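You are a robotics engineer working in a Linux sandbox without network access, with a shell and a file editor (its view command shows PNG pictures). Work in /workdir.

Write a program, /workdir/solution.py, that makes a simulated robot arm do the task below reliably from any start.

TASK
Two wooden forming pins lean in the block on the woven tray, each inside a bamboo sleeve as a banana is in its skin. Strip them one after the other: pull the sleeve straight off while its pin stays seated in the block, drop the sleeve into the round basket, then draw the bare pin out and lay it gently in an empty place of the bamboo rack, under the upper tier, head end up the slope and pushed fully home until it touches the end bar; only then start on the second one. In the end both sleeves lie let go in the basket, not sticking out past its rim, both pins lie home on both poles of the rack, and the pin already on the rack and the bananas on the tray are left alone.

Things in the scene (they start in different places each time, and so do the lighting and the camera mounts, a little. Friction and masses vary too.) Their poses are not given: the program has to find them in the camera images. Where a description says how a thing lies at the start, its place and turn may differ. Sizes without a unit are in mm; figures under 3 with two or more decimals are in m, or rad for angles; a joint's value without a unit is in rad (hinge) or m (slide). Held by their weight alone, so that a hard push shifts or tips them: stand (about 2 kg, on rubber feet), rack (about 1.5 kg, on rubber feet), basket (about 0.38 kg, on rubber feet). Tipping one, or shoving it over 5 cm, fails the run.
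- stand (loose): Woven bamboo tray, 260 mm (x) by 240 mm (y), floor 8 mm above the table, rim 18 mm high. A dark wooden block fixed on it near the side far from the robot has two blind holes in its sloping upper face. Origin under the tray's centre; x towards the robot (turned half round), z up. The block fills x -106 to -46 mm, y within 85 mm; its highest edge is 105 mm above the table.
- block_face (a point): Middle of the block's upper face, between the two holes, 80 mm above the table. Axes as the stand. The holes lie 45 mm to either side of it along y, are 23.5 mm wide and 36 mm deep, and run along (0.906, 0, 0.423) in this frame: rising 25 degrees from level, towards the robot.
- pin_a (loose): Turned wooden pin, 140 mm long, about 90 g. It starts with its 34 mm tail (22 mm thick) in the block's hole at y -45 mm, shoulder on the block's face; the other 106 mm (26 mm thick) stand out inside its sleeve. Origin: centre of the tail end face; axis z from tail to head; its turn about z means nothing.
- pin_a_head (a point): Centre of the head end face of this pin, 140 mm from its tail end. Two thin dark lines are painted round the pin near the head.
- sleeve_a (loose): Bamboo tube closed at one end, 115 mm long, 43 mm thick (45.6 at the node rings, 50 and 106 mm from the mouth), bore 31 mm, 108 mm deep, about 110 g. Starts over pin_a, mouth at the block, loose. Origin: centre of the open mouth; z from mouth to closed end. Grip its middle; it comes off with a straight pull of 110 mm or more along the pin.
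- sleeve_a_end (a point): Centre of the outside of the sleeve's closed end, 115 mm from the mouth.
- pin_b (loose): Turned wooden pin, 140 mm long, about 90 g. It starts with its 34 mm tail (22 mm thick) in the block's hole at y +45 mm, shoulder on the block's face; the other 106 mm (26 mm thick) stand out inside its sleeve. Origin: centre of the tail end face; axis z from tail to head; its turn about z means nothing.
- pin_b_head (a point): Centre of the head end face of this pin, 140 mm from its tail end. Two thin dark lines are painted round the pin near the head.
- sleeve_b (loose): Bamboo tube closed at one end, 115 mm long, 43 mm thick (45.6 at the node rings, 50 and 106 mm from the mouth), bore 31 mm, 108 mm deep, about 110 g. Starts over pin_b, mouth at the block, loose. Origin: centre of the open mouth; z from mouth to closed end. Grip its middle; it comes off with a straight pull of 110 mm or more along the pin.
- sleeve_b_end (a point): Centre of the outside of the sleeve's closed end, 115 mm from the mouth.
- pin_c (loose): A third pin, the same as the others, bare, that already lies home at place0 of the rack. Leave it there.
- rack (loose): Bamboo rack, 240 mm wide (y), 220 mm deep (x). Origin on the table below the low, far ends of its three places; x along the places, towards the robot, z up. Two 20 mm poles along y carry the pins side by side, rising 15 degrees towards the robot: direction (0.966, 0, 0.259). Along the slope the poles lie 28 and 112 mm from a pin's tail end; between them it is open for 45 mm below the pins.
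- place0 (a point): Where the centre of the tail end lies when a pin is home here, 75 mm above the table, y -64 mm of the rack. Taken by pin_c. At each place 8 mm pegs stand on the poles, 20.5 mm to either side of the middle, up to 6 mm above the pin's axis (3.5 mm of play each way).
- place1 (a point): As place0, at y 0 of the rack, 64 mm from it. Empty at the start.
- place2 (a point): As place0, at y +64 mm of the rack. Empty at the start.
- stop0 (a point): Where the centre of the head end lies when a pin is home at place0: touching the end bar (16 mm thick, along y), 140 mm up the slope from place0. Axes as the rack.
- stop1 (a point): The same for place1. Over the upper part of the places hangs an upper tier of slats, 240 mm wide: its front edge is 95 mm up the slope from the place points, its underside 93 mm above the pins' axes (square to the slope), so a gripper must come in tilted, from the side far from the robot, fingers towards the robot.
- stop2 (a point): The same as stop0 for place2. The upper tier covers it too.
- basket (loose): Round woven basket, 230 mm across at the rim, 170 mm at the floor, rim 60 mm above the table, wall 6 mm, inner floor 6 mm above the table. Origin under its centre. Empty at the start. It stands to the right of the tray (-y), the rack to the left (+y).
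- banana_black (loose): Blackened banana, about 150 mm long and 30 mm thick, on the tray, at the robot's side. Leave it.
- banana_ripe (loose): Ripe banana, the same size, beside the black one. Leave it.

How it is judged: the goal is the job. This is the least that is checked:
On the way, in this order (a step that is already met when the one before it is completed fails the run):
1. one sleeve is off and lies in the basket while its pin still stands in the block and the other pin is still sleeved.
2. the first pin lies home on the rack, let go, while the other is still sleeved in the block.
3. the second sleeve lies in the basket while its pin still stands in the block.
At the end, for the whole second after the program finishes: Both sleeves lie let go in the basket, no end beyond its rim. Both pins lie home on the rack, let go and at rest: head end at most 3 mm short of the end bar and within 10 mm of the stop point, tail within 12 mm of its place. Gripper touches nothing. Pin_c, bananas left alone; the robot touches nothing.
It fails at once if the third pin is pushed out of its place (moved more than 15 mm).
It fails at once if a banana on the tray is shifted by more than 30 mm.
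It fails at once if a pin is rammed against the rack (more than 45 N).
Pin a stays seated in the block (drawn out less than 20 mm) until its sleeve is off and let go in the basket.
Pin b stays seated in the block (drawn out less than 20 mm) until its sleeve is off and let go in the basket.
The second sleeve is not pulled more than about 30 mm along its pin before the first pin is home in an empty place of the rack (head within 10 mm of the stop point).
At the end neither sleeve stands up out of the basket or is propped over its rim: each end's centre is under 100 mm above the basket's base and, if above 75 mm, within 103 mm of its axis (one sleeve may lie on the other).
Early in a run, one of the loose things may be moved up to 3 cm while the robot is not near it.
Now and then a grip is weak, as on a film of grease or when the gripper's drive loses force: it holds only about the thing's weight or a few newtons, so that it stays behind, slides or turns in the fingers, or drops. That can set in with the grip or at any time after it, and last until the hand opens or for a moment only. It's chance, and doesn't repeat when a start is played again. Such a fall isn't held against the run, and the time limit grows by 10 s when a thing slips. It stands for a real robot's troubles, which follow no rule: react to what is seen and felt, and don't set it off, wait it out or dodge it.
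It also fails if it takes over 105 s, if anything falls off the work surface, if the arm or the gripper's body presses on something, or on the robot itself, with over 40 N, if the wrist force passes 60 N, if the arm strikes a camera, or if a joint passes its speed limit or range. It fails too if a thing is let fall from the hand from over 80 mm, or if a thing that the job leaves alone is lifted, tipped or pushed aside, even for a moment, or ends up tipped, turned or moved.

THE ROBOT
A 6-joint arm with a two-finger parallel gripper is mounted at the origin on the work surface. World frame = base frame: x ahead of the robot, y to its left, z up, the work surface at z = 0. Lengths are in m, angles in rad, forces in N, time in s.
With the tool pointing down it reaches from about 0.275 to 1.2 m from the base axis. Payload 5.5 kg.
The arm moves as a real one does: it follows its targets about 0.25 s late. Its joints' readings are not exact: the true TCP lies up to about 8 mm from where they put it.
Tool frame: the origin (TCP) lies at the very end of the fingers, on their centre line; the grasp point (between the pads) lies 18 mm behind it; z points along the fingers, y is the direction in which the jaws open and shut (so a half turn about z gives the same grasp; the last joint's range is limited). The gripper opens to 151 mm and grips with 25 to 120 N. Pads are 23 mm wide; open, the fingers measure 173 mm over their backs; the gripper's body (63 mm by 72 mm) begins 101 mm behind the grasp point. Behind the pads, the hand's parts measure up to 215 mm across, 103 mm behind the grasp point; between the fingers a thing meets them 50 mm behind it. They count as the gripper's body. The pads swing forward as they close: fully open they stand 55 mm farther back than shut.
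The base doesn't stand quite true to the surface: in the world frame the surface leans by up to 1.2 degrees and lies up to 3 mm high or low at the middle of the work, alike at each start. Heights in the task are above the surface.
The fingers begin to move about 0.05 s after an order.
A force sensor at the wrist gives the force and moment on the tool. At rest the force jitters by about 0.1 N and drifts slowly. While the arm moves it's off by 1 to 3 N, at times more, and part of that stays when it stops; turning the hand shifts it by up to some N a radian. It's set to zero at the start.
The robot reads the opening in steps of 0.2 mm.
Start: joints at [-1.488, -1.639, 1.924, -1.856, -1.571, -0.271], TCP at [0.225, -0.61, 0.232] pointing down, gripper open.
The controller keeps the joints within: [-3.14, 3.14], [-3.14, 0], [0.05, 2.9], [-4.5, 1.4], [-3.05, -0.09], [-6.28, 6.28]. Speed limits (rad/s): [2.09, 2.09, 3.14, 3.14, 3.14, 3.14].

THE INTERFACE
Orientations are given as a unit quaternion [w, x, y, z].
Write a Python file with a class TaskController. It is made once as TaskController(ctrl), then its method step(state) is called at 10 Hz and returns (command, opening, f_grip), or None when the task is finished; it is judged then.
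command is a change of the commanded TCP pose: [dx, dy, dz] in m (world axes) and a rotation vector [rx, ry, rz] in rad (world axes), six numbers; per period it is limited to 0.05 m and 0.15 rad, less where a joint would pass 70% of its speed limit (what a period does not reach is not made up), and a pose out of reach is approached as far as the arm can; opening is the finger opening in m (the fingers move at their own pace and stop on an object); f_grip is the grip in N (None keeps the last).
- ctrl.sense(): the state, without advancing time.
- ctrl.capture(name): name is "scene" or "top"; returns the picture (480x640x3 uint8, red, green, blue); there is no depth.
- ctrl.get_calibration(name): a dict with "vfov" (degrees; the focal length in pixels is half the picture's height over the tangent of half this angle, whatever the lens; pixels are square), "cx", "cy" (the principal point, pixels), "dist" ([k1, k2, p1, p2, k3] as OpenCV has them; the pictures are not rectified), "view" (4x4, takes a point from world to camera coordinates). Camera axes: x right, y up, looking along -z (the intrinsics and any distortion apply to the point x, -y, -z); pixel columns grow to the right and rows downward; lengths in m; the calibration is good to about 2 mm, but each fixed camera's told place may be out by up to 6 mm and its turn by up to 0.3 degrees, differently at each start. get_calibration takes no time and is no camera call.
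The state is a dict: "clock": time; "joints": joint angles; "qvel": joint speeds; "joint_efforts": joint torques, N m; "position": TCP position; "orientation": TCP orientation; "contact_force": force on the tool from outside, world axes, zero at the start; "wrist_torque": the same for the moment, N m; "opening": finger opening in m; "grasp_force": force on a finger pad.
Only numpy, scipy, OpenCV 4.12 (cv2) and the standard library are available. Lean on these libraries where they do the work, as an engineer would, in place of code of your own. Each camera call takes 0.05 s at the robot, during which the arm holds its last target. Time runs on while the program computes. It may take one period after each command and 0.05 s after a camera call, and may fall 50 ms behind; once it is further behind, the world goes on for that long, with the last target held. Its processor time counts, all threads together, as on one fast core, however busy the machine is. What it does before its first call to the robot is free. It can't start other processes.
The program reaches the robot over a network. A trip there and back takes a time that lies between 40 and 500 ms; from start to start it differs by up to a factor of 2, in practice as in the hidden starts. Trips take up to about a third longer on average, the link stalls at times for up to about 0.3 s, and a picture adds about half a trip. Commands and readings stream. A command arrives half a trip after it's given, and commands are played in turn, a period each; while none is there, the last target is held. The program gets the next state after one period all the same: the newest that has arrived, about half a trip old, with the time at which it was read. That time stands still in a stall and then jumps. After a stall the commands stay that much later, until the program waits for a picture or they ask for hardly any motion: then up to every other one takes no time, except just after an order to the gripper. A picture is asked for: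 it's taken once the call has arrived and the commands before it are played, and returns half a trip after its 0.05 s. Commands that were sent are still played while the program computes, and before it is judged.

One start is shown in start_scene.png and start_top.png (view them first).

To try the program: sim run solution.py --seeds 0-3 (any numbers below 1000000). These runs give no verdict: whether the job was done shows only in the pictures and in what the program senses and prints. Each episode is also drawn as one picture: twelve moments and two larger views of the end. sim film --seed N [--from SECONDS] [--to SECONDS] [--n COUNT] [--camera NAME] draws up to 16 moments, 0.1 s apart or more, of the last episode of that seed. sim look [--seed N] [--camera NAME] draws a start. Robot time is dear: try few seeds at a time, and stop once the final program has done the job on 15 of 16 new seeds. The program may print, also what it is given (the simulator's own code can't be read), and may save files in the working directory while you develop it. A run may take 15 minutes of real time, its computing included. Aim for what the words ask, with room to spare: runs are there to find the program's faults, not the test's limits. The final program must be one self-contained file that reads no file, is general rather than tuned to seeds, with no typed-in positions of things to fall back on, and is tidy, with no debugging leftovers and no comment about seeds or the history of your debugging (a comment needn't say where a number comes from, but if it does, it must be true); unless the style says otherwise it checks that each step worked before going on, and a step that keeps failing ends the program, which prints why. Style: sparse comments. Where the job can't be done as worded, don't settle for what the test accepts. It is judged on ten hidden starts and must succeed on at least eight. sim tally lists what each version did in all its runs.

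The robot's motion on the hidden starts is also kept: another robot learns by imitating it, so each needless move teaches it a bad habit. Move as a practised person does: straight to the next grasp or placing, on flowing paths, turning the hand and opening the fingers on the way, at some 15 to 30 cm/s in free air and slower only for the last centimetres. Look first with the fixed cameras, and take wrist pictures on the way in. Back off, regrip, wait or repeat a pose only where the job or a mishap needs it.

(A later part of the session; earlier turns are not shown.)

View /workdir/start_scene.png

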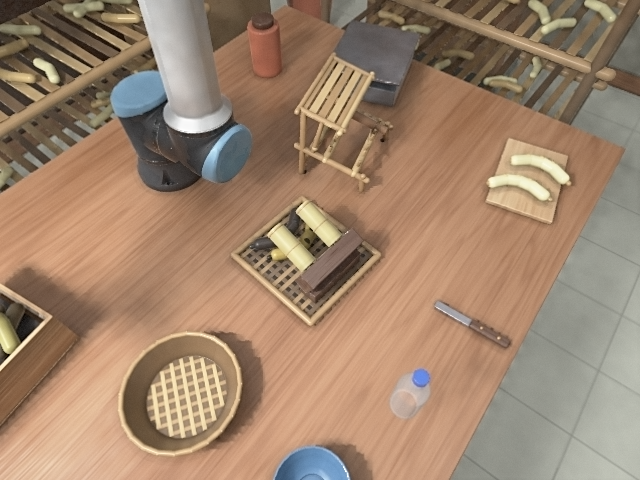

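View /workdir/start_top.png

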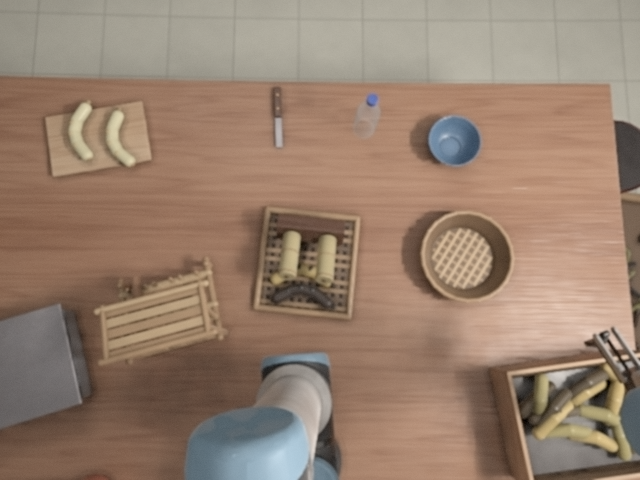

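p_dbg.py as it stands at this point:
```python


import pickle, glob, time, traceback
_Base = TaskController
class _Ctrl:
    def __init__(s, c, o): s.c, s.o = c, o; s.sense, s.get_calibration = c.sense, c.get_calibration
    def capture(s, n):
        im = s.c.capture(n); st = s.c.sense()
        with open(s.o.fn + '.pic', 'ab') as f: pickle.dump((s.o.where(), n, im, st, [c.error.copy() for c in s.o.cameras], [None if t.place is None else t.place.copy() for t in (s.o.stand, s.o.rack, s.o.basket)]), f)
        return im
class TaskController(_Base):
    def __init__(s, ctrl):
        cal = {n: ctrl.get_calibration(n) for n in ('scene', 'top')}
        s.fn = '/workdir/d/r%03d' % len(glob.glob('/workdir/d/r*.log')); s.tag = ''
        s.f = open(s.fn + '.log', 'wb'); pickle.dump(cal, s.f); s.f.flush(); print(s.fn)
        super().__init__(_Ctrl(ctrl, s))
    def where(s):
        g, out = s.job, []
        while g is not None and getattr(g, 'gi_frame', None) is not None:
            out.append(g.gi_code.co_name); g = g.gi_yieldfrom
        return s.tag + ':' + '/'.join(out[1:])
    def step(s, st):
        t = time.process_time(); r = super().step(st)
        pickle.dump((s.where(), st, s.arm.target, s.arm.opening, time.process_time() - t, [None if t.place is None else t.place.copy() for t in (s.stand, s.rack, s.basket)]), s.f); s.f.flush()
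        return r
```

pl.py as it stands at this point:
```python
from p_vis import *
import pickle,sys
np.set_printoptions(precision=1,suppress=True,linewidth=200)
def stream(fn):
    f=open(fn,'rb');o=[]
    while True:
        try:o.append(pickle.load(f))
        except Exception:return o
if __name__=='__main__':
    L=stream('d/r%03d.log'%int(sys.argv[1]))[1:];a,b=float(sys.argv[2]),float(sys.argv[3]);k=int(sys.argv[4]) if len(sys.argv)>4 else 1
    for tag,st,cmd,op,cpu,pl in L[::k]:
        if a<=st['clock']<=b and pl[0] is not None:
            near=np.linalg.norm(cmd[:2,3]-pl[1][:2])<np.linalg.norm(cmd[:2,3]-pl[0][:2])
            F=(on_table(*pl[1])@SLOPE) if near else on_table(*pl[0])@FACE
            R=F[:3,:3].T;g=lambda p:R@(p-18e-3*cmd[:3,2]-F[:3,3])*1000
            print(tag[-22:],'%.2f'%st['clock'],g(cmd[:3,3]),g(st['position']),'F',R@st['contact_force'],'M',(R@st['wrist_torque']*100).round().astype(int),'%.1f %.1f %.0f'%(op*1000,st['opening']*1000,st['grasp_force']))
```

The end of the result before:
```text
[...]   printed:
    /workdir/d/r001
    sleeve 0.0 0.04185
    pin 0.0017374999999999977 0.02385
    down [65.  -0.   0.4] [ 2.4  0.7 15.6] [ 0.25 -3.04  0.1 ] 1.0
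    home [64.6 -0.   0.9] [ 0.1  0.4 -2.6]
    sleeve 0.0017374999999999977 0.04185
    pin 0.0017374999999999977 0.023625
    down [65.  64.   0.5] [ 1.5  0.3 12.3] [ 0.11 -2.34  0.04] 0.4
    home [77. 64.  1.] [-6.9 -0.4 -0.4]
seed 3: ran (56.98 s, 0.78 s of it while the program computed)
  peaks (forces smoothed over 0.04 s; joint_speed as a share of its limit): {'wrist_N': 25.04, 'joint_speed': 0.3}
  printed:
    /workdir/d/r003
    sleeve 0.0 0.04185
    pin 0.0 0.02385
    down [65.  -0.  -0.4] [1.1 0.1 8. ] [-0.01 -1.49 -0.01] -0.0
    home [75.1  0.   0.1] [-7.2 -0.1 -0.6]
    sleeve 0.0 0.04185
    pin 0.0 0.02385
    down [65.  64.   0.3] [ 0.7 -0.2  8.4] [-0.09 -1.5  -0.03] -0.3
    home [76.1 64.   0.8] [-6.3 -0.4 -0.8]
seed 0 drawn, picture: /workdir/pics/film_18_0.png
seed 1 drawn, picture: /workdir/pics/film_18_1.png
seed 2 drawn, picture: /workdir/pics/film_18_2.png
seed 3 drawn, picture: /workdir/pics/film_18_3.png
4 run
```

```bash
cd /workdir; python3 pl.py 3 0 31 2 | cut -c1-150; cat > v3.py <<'E'
from pl import *
def load(k):
    cal=stream('d/r%s.log'%k)[0]
    class C: get_calibration=staticmethod(lambda n:cal[n])
    return {n:Camera(C,n,b) for n,b in(('scene',.7),('top',1.1))},stream('d/r%s.pic'%k)
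def tcp(st):
    T=np.eye(4);T[:3,:3]=Rot.from_quat(st['orientation'],scalar_first=True).as_matrix();T[:3,3]=st['position'];return T
if __name__=='__main__':
  rows=[]
  for k in ('000','001','002','003'):
    cams,pics=load(k);r=[]
    for j in (4,5,8,10,18,20):
        tag,n,im,st,err,pl=pics[j];c=cams[n];c.error=err[n=='top'];im=cv2.remap(im,*c.maps,cv2.INTER_CUBIC)
        p=project(c.matrix()@tcp(st),np.array([0,0,-.02]));M=np.array([[3,0,160-3*p[0]],[0,3,160-3*p[1]]]);r.append(cv2.warpAffine(im,M,(320,320),flags=cv2.INTER_CUBIC))
    rows.append(np.hstack(r))
  cv2.imwrite('a.png',np.vstack(rows)[:,:,::-1])
E
python3 v3.py
```

View /workdir/a.png

```text
tosleeve:strip/move 0.00 [432.3 513.9 -17. ] [435.5 518.1 -18. ] F [0. 0. 0.] M [1 0 0] 76.0 150.8 0
tosleeve:strip/move 1.32 [411.2 486.5 -10.5] [435.1 518.2 -17.8] F [ 0.4  0.2 -0.2] M [ 3 -4 -2] 76.0 146.2 0
tosleeve:strip/move 1.52 [378.8 444.3  -0.5] [430.2 512.8 -16.3] F [ 0.9  1.5 -1.1] M [ 15 -15  -6] 76.0 118.8 0
tosleeve:strip/move 1.73 [346.4 402.    9.5] [411.1 489.1 -10.4] F [0.1 1.3 0.2] M [14 -3 -6] 76.0 79.2 0
tosleeve:strip/move 1.92 [313.9 359.7  19.4] [383.5 454.1  -1.8] F [-0.2  0.9 -1. ] M [11 11 -4] 76.0 76.0 0
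tosleeve:strip/move 2.11 [281.4 317.4  29.4] [353.  414.9   7.5] F [ 1.4 -0.3 -0.3] M [12 23 -6] 76.0 76.0 0
tosleeve:strip/move 2.32 [248.9 274.9  39.4] [319.3 371.1  17.8] F [-0.2  0.3 -0.5] M [14 34 -7] 76.0 76.0 0
tosleeve:strip/move 2.52 [216.4 232.4  49.3] [285.6 327.   28.1] F [ 1.4  0.1 -0.7] M [17 46 -8] 76.0 76.0 0
tosleeve:strip/move 2.73 [183.9 189.8  59.2] [253.2 284.5  38. ] F [ 0.3 -0.3 -0.5] M [16 56 -7] 76.0 76.0 0
tosleeve:strip/move 2.92 [151.5 147.2  69.1] [222.1 243.7  47.5] F [ 1.  -0.6 -1.5] M [14 67 -7] 76.0 76.0 0
tosleeve:strip/move 3.12 [119.  104.4  79. ] [189.8 201.2  57.4] F [ 2.1 -0.6 -1.2] M [13 77 -6] 76.0 76.0 0
tosleeve:strip/move 3.33 [88.7 64.8 84.2] [156.2 156.8  67.8] F [ 1.4  0.1 -0.5] M [ 9 87 -5] 76.0 76.0 0
tosleeve:strip/move 3.52 [73.4 46.2 67.6] [124.3 114.4  77.5] F [ 1.6 -0.5 -0.8] M [  3 101  -3] 76.0 76.0 0
tosleeve:strip/move 3.73 [71.7 45.  54.7] [95.8 76.6 80.7] F [ 0.8 -1.6  0.6] M [-13 121   1] 76.0 76.0 0
tosleeve:strip/move 4.32 [71.2 45.  47.7] [72.1 45.5 55.8] F [ 1.8 -0.1 -0.9] M [ -5 112   1] 76.0 76.0 0
tosleeve:strip/move 4.51 [70.1 45.  29.8] [71.7 45.1 54.3] F [ 2.2 -0.1 -0.3] M [ -3 110   2] 76.0 76.0 0
tosleeve:strip/move 4.72 [68.9 45.   9.8] [71.1 45.1 47.1] F [ 2.  -0.6 -0.5] M [ -4 111   2] 76.0 76.0 0
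tosleeve:strip/move 4.91 [68.1 45.  -4.2] [70.2 45.1 33. ] F [ 1.9 -0.7 -1.1] M [ -3 111   2] 76.0 76.0 0
tosleeve:strip/move 5.12 [67.9 45.  -7.2] [69.  45.1 14.2] F [ 1.4  0.1 -0.9] M [ -3 112   2] 76.0 76.0 0
asp:strip/clasp/settle 5.32 [67.9 45.  -7.2] [68.3 45.   0.4] F [ 1.8  0.3 -0.7] M [ -3 112   2] 71.0 76.0 0
asp:strip/clasp/settle 5.51 [67.9 45.  -7.2] [68.  45.  -5.2] F [ 1.6  0.  -1.3] M [ -3 112   2] 71.0 71.1 0
clasp:strip/clasp 5.72 [67.9 45.  -7.2] [67.9 45.  -6.7] F [ 1.7 -0.2 -0.6] M [ -3 113   2] 69.0 71.1 0
clasp:strip/clasp 5.92 [67.9 45.  -7.2] [67.9 45.  -7.1] F [ 1.6 -0.1 -0.8] M [ -3 112   2] 65.0 69.1 0
clasp:strip/clasp 6.11 [67.9 45.  -7.2] [67.9 45.  -7.1] F [ 1.7 -0.3 -0.6] M [ -3 112   1] 61.0 65.0 0
clasp:strip/clasp 6.31 [67.9 45.  -7.2] [67.9 45.  -7.1] F [ 1.7 -0.2 -0.5] M [ -5 111   2] 57.0 61.2 0
clasp:strip/clasp 6.51 [67.9 45.  -7.2] [67.9 45.  -7.2] F [ 1.6 -0.3 -0.4] M [ -4 111   3] 53.0 57.1 0
clasp:strip/clasp 6.72 [67.9 45.  -7.2] [67.9 45.  -7.2] F [ 1.7 -0.3 -0.8] M [ -4 112   1] 49.0 53.1 0
clasp:strip/clasp 6.92 [67.9 45.  -7.2] [67.9 45.  -7.2] F [ 1.4 -0.3 -0.7] M [ -2 112   2] 45.0 49.0 0
clasp:strip/clasp 7.11 [67.9 45.  -7.2] [67.9 45.  -7.2] F [ 1.7 -0.3 -0.6] M [ -3 111   2] 41.0 45.2 0
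clasp:strip/clasp/wait 7.32 [67.9 45.  -7.2] [67.9 45.1 -7. ] F [ 3.1 -0.1  1. ] M [ 8 66 -1] 34.0 42.1 36
pull:strip/move 7.51 [68.8 45.  -6.9] [67.9 45.1 -7. ] F [3.1 0.1 0.9] M [ 7 66  0] 34.0 41.9 41
pull:strip/move 7.71 [77.7 45.  -5.9] [67.9 45.1 -7. ] F [ 3.2 -0.1  1.3] M [ 6 67 -1] 34.0 41.9 41
pull:strip/move 7.92 [97.9 45.  -5.5] [68.7 45.  -6.8] F [ 1.  -0.  -0.7] M [ -3 142   0] 34.0 41.9 41
pull:strip/move 8.12 [121.9  45.   -5.9] [75.4 45.  -6.3] F [ 0.8  0.4 -1.7] M [ -2 134   0] 34.0 41.9 41
pull:strip/move 8.31 [145.9  45.   -6.3] [90.3 45.1 -5.7] F [ 1.4 -0.1 -1.6] M [ -2 132   1] 34.0 41.9 41
pull:strip/move 8.51 [169.9  45.   -6.7] [111.7  45.1  -5.7] F [ 0.9  0.1 -1.8] M [ -3 127   2] 34.0 41.9 41
pull:strip/move 8.71 [191.5  45.   -7.1] [135.1  45.2  -6. ] F [ 0.9 -0.3 -2.4] M [ -3 126   2] 34.0 41.9 41
pull:strip/move 8.92 [200.1  45.   -7.2] [160.   45.2  -6.3] F [ 1.1  0.1 -2.3] M [ -3 125   1] 34.0 41.9 41
pull:strip/settle 9.12 [200.1  45.   -7.2] [181.8  45.2  -6.7] F [ 1.2  0.1 -1.9] M [ -3 117   1] 34.0 41.9 41
basket:strip/move 9.76 [201.   63.8  -5.4] [199.9  45.   -7.3] F [ 1.3 -0.1 -1.6] M [ -3 126   2] 34.0 41.9 41
basket:strip/move 9.96 [202.4 112.1  -3.1] [200.5  47.   -7.1] F [ 1.5 -1.  -2. ] M [-18 126   2] 34.0 41.9 41
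basket:strip/move 10.16 [201.2 165.6  -6.8] [202.   64.8  -5.6] F [ 0.9 -1.5 -2.1] M [-24 127   3] 34.0 41.9 41
basket:strip/move 10.36 [198.8 219.  -13.7] [203.1 104.7  -4.3] F [ 1.4 -0.3 -1.8] M [-11 122   1] 34.0 41.9 41
basket:strip/move 10.56 [196.3 272.5 -20.7] [202.2 154.6  -7.2] F [ 1.5 -1.  -1.6] M [ -3 104   3] 34.0 41.9 41
basket:strip/move 10.76 [193.8 325.9 -27.8] [200.1 207.  -13.3] F [ 1.2 -0.8 -2.8] M [-2 77  0] 34.0 41.9 41
basket:strip/move 10.97 [185.5 364.2 -46.9] [197.3 261.3 -20.2] F [ 1.3 -0.2 -1.9] M [-1 52  0] 34.0 41.9 41
basket:strip/move 11.08 [169.3 373.  -81.9] [195.2 291.7 -24.2] F [ 1.2 -0.7 -2.4] M [ 4 35 -2] 34.0 41.9 41
basket:strip/move 11.37 [ 157.8  373.  -106.4] [187.  349.7 -42.2] F [ 1.9  0.3 -0.7] M [12  0 -5] 34.0 41.9 41
basket:strip/move 11.56 [ 152.9  373.  -117. ] [176.3 366.5 -65.8] F [ 1.8  0.1 -2.2] M [ 8 -7 -5] 34.0 41.9 41
basket:strip/settle 11.77 [ 152.2  373.  -118.4] [163.7 371.8 -93.4] F [ 1.5  0.4 -2.7] M [ 1 -8 -1] 34.0 41.9 41
basket:strip/settle 11.97 [ 152.2  373.  -118.4] [ 156.2  372.6 -109.9] F [ 1.   0.  -2.7] M [-1 -7 -1] 34.0 41.9 41
basket:strip/wait 12.16 [ 152.2  373.  -118.4] [ 153.3  372.8 -116.3] F [ 1.1 -0.1 -2.6] M [ 0 -7  1] 56.0 41.9 41
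topin:lay/move 12.36 [ 154.5  373.  -113.5] [ 152.5  372.9 -118. ] F [ 1.1 -0.1 -2. ] M [-2 -6  0] 56.0 41.9 41
topin:lay/move 12.99 [169.3 373.  -81.7] [ 152.2  373.  -118.4] F [ 1.8 -0.3 -1.4] M [-1 -7 -1] 56.0 56.0 0
topin:lay/move 13.22 [183.9 364.9 -38.6] [ 155.3  372.8 -111.4] F [ 1.7 -0.  -2.2] M [-3 -7  2] 56.0 56.0 0
topin:lay/move 13.43 [172.4 331.2 -13.7] [166.  372.7 -83.9] F [ 1.6  0.6 -1.5] M [  5 -13  -1] 56.0 56.0 0
topin:lay/move 13.62 [147.7 284.7   1.9] [174.5 364.7 -48.8] F [ 2.9  1.6 -1.2] M [ 14 -18  -7] 56.0 56.0 0
topin:lay/move 13.82 [123.  238.2  17.3] [167.1 336.7 -21.3] F [ 2.5  1.6 -0.4] M [10  7 -3] 56.0 56.0 0
topin:lay/move 14.03 [ 98.3 191.7  32.5] [147.2 295.2  -2.8] F [ 3.6 -0.5 -1.4] M [ 1 42 -1] 56.0 56.0 0
topin:lay/move 14.22 [ 73.5 145.2  47.5] [123.6 250.   13.2] F [ 1.9  0.8 -1. ] M [ 1 76  1] 56.0 56.0 0
topin:lay/move 14.43 [48.8 98.7 62.4] [ 98.2 202.1  29. ] F [ 1.5 -1.1 -0.6] M [  0 107   1] 56.0 56.0 0
topin:lay/move 14.62 [29.8 59.1 67.2] [ 74.7 157.8  43.3] F [ 1.7  0.1 -0.7] M [ -1 136   2] 56.0 56.0 0
topin:lay/move 14.82 [30.8 45.  41.4] [ 52.5 113.6  57.4] F [ 2.1 -0.2 -0.1] M [ -7 169   0] 56.0 56.0 0
topin:lay/move 15.03 [38.5 45.  13.4] [35.  72.7 61.9] F [ 0.9 -0.4 -0.3] M [-20 201  -2] 56.0 56.0 0
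topin:lay/move 15.22 [42.2 45.   0.1] [32.2 52.5 44.5] F [ 1.6 -0.8 -0.6] M [-14 207  -2] 56.0 56.0 0
topin:lay/move 15.43 [43.  45.  -2.6] [36.8 46.8 21. ] F [ 1.6 -0.6 -0.9] M [ -6 203   1] 56.0 56.0 0
lasp2:lay/clasp/settle 15.62 [43.  45.  -2.6] [40.7 45.4  5.6] F [ 1.4 -0.3 -0.4] M [ -4 202   4] 38.0 56.0 0
lasp2:lay/clasp/settle 15.83 [43.  45.  -2.6] [42.5 45.1 -0.7] F [ 1.6  0.1 -0.7] M [ -3 202   3] 38.0 38.0 0
clasp2:lay/clasp 16.02 [43.  45.  -2.6] [42.8 45.  -2.1] F [ 2.   0.2 -0.8] M [ -3 203   3] 36.0 38.0 0
clasp2:lay/clasp 16.23 [43.  45.  -2.6] [42.9 45.  -2.5] F [ 1.9 -0.  -0.6] M [ -2 201   3] 32.0 36.2 0
clasp2:lay/clasp 16.43 [43.  45.  -2.6] [43.  45.  -2.6] F [ 1.9  0.1 -0.8] M [ -4 201   3] 28.0 32.2 0
clasp2:lay/clasp 16.62 [43.  45.  -2.6] [43.  45.  -2.6] F [ 1.8  0.2 -0.4] M [ -2 201   3] 24.0 28.1 0
clasp2:lay/clasp/wait 16.82 [43.  45.  -2.6] [42.9 45.  -2.6] F [ 1.6 -0.1  0.2] M [-10 203   0] 17.0 24.7 23
draw:lay/move 17.03 [44.2 45.  -2.6] [42.9 45.  -2.5] F [ 1.7 -0.6  0.7] M [-15 200   1] 17.0 23.9 40
draw:lay/move 17.23 [52.  45.  -2.8] [42.9 45.  -2.5] F [ 1.4 -0.5  0.7] M [-16 214   0] 17.0 23.9 40
draw:lay/move 17.43 [64. 45. -3.] [44.4 45.  -2.5] F [ 0.1 -0.2 -0.1] M [-11 270   1] 17.0 23.9 40
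draw:lay/move 17.63 [76.  45.  -3.3] [51.4 45.  -2.7] F [ 0.7  0.1 -0.7] M [ -4 231   1] 17.0 23.9 40
draw:lay/move 17.82 [87.7 45.  -2.4] [61.4 45.  -3. ] F [ 1.2 -0.9 -1.8] M [ -3 220   1] 17.0 23.9 40
draw:lay/move 18.03 [96.8 45.  13.4] [73.5 45.  -3.2] F [ 1.5  0.3 -1.2] M [ -3 219   2] 17.0 23.9 40
draw:lay/move 18.23 [99.7 35.5 41.2] [84.7 44.9 -1.1] F [ 1.2 -0.2 -1.5] M [ -4 220   2] 17.0 23.9 40
draw:lay/move 18.43 [92.5 -3.  55. ] [94.2 43.9 12.2] F [ 2.   0.2 -2. ] M [  6 216   5] 17.0 23.9 40
draw:lay/move 18.62 [ 80.7 -55.7  60.6] [97.9 33.7 34.3] F [ 1.8  1.  -0.7] M [ 18 209   9] 17.0 23.9 40
draw:lay/move 18.82 [  69.  -108.4   66.3] [93.2  2.1 50.1] F [ 2.  1. -1.] M [  4 208   9] 17.0 23.9 40
draw:lay/move 19.02 [  58.7 -160.8   70.5] [ 83.3 -44.5  58.8] F [ 1.4  0.6 -0.8] M [-13 205  10] 17.0 23.9 40
draw:lay/move 19.23 [ 15.4 161.4  87.6] [ 47.3 273.5  84.9] F [ 2.4  0.3 -1.5] M [ 13 197  -3] 17.0 23.9 40
draw:lay/move 19.43 [ 21.8 109.5  76.1] [ 26.9 222.7  89.4] F [ 1.6 -0.3 -0.6] M [  1 197   0] 17.0 23.9 40
draw:lay/move 19.62 [29.5 57.7 63.8] [ 18.6 176.3  87.4] F [ 1.4 -0.1 -0.5] M [ -2 191   1] 17.0 23.9 40
draw:lay/move 19.83 [39.1 21.7 51.5] [ 20.6 120.2  77.8] F [ 1.1  1.  -0.7] M [ -6 186   2] 17.0 23.9 40
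draw:lay/move 20.02 [51.6  8.9 39. ] [27.  72.  66.8] F [ 2.5 -1.2 -0.8] M [-16 186  -3] 17.0 23.9 40
draw:lay/move 20.23 [61.9  2.1 29. ] [36.6 34.3 54.5] F [ 1.9 -2.  -1.4] M [-23 185  -3] 17.0 23.9 40
draw:lay/move 20.43 [65.  0. 26.] [48.8 14.1 41.8] F [ 2.  -0.5 -1.2] M [-11 182   1] 17.0 23.9 40
draw:lay/settle 20.63 [65.  0. 26.] [58.7  4.9 32.1] F [ 2.  -0.9 -1.8] M [-11 180   0] 17.0 23.9 40
lower:lay/touch 20.83 [65.   0.  24.8] [63.4  1.2 27.6] F [ 2.  -0.5 -1.5] M [ -8 182   0] 17.0 23.9 40
lower:lay/touch 21.43 [65.   0.  22.4] [65.  0. 26.] F [ 1.7 -0.1 -0.7] M [ -7 184   3] 17.0 23.9 40
lower:lay/touch 21.62 [65.  0. 20.] [65.   0.  24.9] F [ 2.1 -0.4 -0.9] M [ -6 183   2] 17.0 23.9 40
lower:lay/touch 21.82 [65.   0.  17.6] [65.   0.  22.9] F [ 1.9 -0.3 -0.7] M [ -6 184   2] 17.0 23.9 40
lower:lay/touch 22.03 [65.  -0.  15.2] [65.   0.  20.5] F [ 1.8 -0.7 -1.1] M [ -6 184   2] 17.0 23.9 40
lower:lay/touch 22.23 [65.   0.  12.8] [65.   0.  18.1] F [ 2.  -0.4 -0.8] M [ -5 184   2] 17.0 23.9 40
lower:lay/touch 22.43 [65.   0.  10.4] [65.  -0.  15.7] F [ 2.2 -0.6 -1. ] M [ -6 185   1] 17.0 23.9 40
lower:lay/touch 22.62 [65.  0.  8.] [65.  -0.  13.4] F [ 1.8 -0.6 -1.2] M [ -6 183   1] 17.0 23.9 40
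lower:lay/touch 22.83 [65.   0.   6.8] [65.  -0.  10.9] F [ 1.8 -0.6 -1.1] M [ -7 184   1] 17.0 23.9 40
lower:lay/touch 23.03 [65.   0.   5.6] [65.  -0.   8.7] F [ 1.7 -0.2 -0.9] M [ -5 185   2] 17.0 23.9 40
lower:lay/touch 23.23 [65.   0.   4.4] [65.  -0.   7.2] F [ 1.5 -0.7 -0.8] M [ -6 185   1] 17.0 23.9 40
lower:lay/touch 23.43 [65.  -0.   3.2] [65.   0.   5.9] F [ 1.7 -0.3 -1.4] M [ -6 185   2] 17.0 23.9 40
lower:lay/touch 23.62 [65.  0.  2.] [65.  -0.   4.7] F [ 1.4 -0.6 -1.1] M [ -5 185   2] 17.0 23.9 40
lower:lay/touch 23.82 [65.  -0.   0.8] [65.   0.   3.5] F [ 2.  -0.6 -0.7] M [ -6 183   3] 17.0 23.9 40
lower:lay/touch 24.02 [65.   0.  -0.4] [65.   0.   2.3] F [ 1.8 -0.8 -0.7] M [ -5 183   2] 17.0 23.9 40
lower:lay/touch 24.23 [65.   0.  -1.6] [65. -0.  1.] F [ 2.  -0.7 -1. ] M [ -7 183   4] 17.0 23.9 40
lower:lay/touch 24.43 [65.   0.  -2.8] [65.  -0.  -0.1] F [ 2.2 -0.7 -1. ] M [ -6 183   2] 17.0 23.9 40
lower:lay/touch 24.63 [65.   0.  -0.4] [64.9  0.  -1.2] F [ 1.7 -0.4  2.3] M [ -6 137   1] 17.0 23.9 41
lower:lay/touch 24.82 [65.   0.  -0.4] [64.9  0.  -1.1] F [ 2.1 -0.6  1.2] M [ -6 128   2] 17.0 23.9 41
push:lay/touch 25.02 [65.7 -0.   0.1] [65.  -0.  -0.6] F [ 1.8 -0.8 -0.8] M [ -6 176   2] 17.0 23.9 41
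push:lay/touch 25.23 [67.1 -0.   0.1] [65.  -0.  -0.3] F [ 1.6 -1.  -1.2] M [ -5 184   2] 17.0 23.9 41
push:lay/touch 25.42 [68.5  0.   0.1] [65.6  0.  -0. ] F [ 1.8 -0.7 -1.2] M [ -7 185   2] 17.0 23.9 41
push:lay/touch 25.63 [69.9 -0.   0.1] [66.9  0.   0.1] F [ 1.7 -0.2 -1.3] M [ -6 185   3] 17.0 23.9 41
push:lay/touch 25.83 [71.3 -0.   0.1] [68.2  0.   0.1] F [ 1.8 -0.5 -0.9] M [ -5 183   3] 17.0 23.9 41
push:lay/touch 26.02 [72.7 -0.   0.1] [69.6 -0.   0.1] F [ 1.6 -0.6 -1.5] M [ -5 182   1] 17.0 23.9 41
push:lay/touch 26.23 [74.1  0.   0.1] [71.  -0.   0.1] F [ 1.7 -1.  -1.1] M [ -5 184   2] 17.0 23.9 41
push:lay/touch 26.43 [75.5  0.   0.1] [72.4 -0.   0.1] F [ 1.7 -0.4 -1. ] M [ -6 184   2] 17.0 23.9 41
push:lay/touch 26.63 [76.9 -0.   0.1] [73.8 -0.   0.1] F [ 1.6 -0.7 -1.2] M [ -5 185   2] 17.0 23.9 41
push:lay/touch 26.82 [78.3 -0.   0.1] [75.2 -0.   0.1] F [ 1.8 -0.2 -1.2] M [ -5 184   1] 17.0 23.9 41
push:lay/touch 27.03 [75.1 -0.   0.1] [75.8  0.   0.4] F [-5.5 -0.6 -1.8] M [-15 453  -3] 17.0 23.9 41
push:lay/touch 27.23 [75.1 -0.   0.1] [76.1  0.   0.3] F [ 0.6 -0.2 -1.9] M [ -5 245   4] 17.0 23.9 41
open:lay/wait 27.43 [75.1 -0.   0.1] [75.5 -0.   0.1] F [ 1.9 -0.2 -1.4] M [ -5 183   1] 42.0 23.9 40
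tosleeve:strip/move 28.02 [70.8 -0.  13.5] [75.2 -0.   0.1] F [ 2.4 -0.2 -0.9] M [ -6 169   2] 66.0 42.1 0
tosleeve:strip/move 28.23 [59.7 -0.  47.7] [74.8 -0.   1.4] F [ 2.2 -0.  -1.4] M [ -6 168   2] 66.0 64.4 0
tosleeve:strip/move 28.43 [49.2 18.3 76.6] [71.2 -0.  12.4] F [ 2.  -0.5 -0.9] M [ -6 169   2] 66.0 65.9 0
tosleeve:strip/move 28.63 [41.7 65.2 91.3] [61.6  1.7 40.3] F [ 2.4 -1.2 -1.3] M [-19 167  -2] 66.0 65.9 0
tosleeve:strip/move 28.84 [ 34.7 117.4 103.3] [51.1 19.2 68.7] F [ 2.3 -1.5 -0.5] M [-25 166  -4] 66.0 65.9 0
tosleeve:strip/move 29.03 [ 29.1 169.7 114.2] [43.  56.2 86.3] F [ 2.3 -0.6 -0.5] M [-14 168   0] 66.0 65.9 0
tosleeve:strip/move 29.23 [  72.  -149.9   95.1] [  93.6 -265.4   67.5] F [ 2.2 -0.3 -1.2] M [-38 165  17] 66.0 65.9 0
tosleeve:strip/move 29.43 [ 72.8 -95.3  94.2] [  82.  -213.7   83.9] F [ 1.2 -0.7  0.1] M [-37 172  15] 66.0 65.9 0
tosleeve:strip/move 29.63 [ 72.9 -55.1  80. ] [  75.6 -161.7   92.2] F [ 1.1 -0.5 -1.2] M [-29 161  13] 66.0 65.9 0
tosleeve:strip/move 29.83 [ 71.9 -45.   58.8] [  73.3 -109.3   92.9] F [ 1.4  0.3 -0.5] M [ -3 135   8] 66.0 65.9 0
tosleeve:strip/move 30.04 [ 71.5 -45.   52.7] [ 72.5 -67.8  81.2] F [ 1.9  0.8 -0.1] M [ 16 116   4] 66.0 65.9 0
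tosleeve:strip/move 30.62 [ 70.7 -45.   39.8] [ 71.7 -45.3  55.3] F [ 1.8 -0.3 -0.6] M [ -3 112   3] 66.0 65.9 0
tosleeve:strip/move 30.83 [ 69.5 -45.   19.8] [ 71.4 -45.   51.7] F [ 2.2 -0.2  0.2] M [ -3 111   1] 66.0 65.9 0
```

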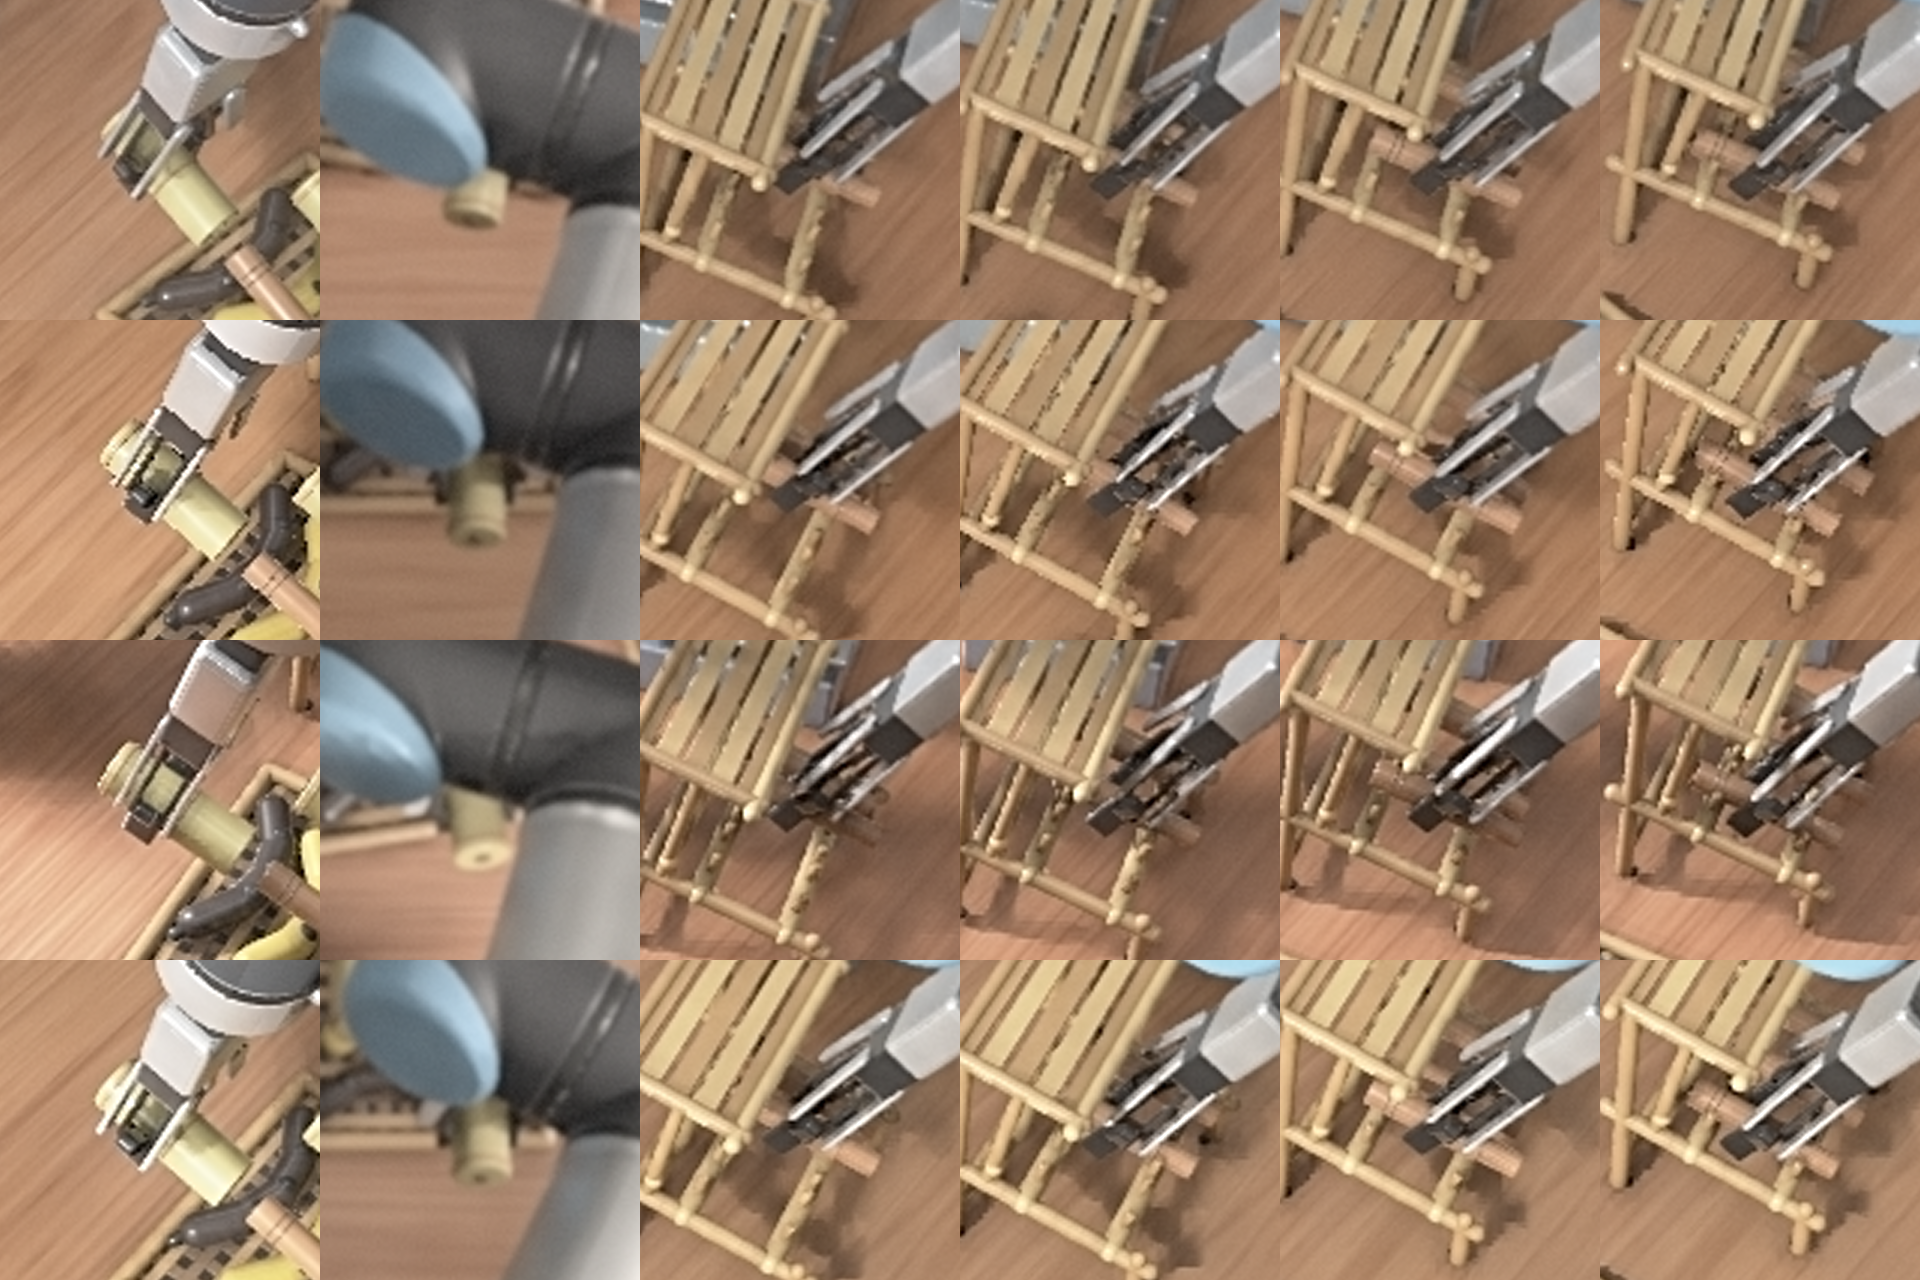

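```bash
cd /workdir; sed -i "s#s.fn = '/workdir/d/r%03d' % len(glob.glob('/workdir/d/r\*.log'))#s.fn = '/workdir/d/r%d_%03d' % (RUN, abs(cal['top']['view'][0, 3]) * 1e6 % 1000)#" p_dbg.py; sed -i "s#stream('d/r%03d.log'%int(sys.argv\[1\]))#stream('d/r%s.log'%sys.argv[1])#" pl.py
cat > x_drop.py <<'E'

_B2=TaskController
class TaskController(_B2):
    def run(s):
        things = s.stand, s.rack, s.basket;arm=s.arm;start=arm.target
        s.stand.extras = sleeve_model(seated_sleeve(-45)) + sleeve_model(seated_sleeve(45))
        s.tag='ref';s.look(*s.cameras)
        for t in things:t.search(s.top)
        for _ in range(3):adjust(s.cameras, things)
        rng=np.random.default_rng()
        for hole in (45,-45):
            for g,tag,n in ((s.strip(hole,36,[]),'basket',rng.integers(0,9)),(s.lay(hole,0),'draw',rng.integers(12,30))):
                for T in g:
                    yield T
                    if s.tag==tag:
                        n-=1
                        if n<0:break
                arm.opening=.06
                for _ in range(3):yield next(g)
                s.tag='away'
                yield from arm.move((shifted(arm.target@frame(0,0,-60),[0,0,.12]),.3),(start,.45));yield from arm.settle()
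                s.tag='far';s.look(*s.cameras)
E
(cat p_vis.py p_ctl.py; echo RUN=1; cat p_dbg.py x_drop.py) > dev.py; sim run dev.py --seeds 5-8; sim tally
```

```text
seed 5: ran (56.8 s, 1.3 s of it while the program computed)
  peaks (forces smoothed over 0.04 s; joint_speed as a share of its limit): {'wrist_N': 3.61, 'joint_speed': 0.5}
  printed:
    /workdir/d/r1_760
    sleeve 0.0 0.04185
    pin 0.0 0.02385
    sleeve 0.0 0.04185
    pin 0.0 0.02385
seed 6: ran (57.66 s, 1.98 s of it while the program computed)
  peaks (forces smoothed over 0.04 s; joint_speed as a share of its limit): {'wrist_N': 3.7, 'joint_speed': 0.51}
  printed:
    /workdir/d/r1_379
    sleeve 0.0 0.04185
    pin 0.0 0.02385
    sleeve 0.0 0.04185
    pin 0.0 0.02385
seed 7: ran (57.78 s, 0.75 s of it while the program computed)
  peaks (forces smoothed over 0.04 s; joint_speed as a share of its limit): {'wrist_N': 4.76, 'joint_speed': 0.49}
  printed:
    /workdir/d/r1_710
    sleeve 0.0 0.04185
    pin -0.0010624999999999953 0.02385
    sleeve -0.0010624999999999953 0.04185
    pin -0.0010624999999999953 0.02385
seed 8: ran (56.26 s, 1.38 s of it while the program computed)
  peaks (forces smoothed over 0.04 s; joint_speed as a share of its limit): {'wrist_N': 6.28, 'joint_speed': 0.5}
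  printed:
    /workdir/d/r1_285
    sleeve 0.0 0.04185
    pin -0.0013999999999999952 0.02385
    sleeve -0.0013999999999999952 0.04185
    pin -0.0013999999999999952 0.02385
seed 5 drawn, picture: /workdir/pics/film_22_5.png
seed 6 drawn, picture: /workdir/pics/film_22_6.png
seed 7 drawn, picture: /workdir/pics/film_22_7.png
seed 8 drawn, picture: /workdir/pics/film_22_8.png
4 run
version 1, probe.py: 12 runs, on seeds 0-11; peak wrist force 0 N, highest fall 0 mm, largest shift of a thing to be left alone 0 mm
version 2, dev.py: 1 runs, on seeds 4; peak wrist force 60 N, highest fall 6 mm, largest shift of a thing to be left alone 0 mm
version 3, dev.py: 1 runs, on seeds 4; peak wrist force 19 N, highest fall 6 mm, largest shift of a thing to be left alone 0 mm
version 4, dev.py: 4 runs, on seeds 0-3; peak wrist force 25 N, highest fall 4 mm, largest shift of a thing to be left alone 1 mm
version 5, dev.py: 4 runs, on seeds 5-8; peak wrist force 6 N, highest fall 109 mm, largest shift of a thing to be left alone 12 mm
The program as it stands hasn't run.
```

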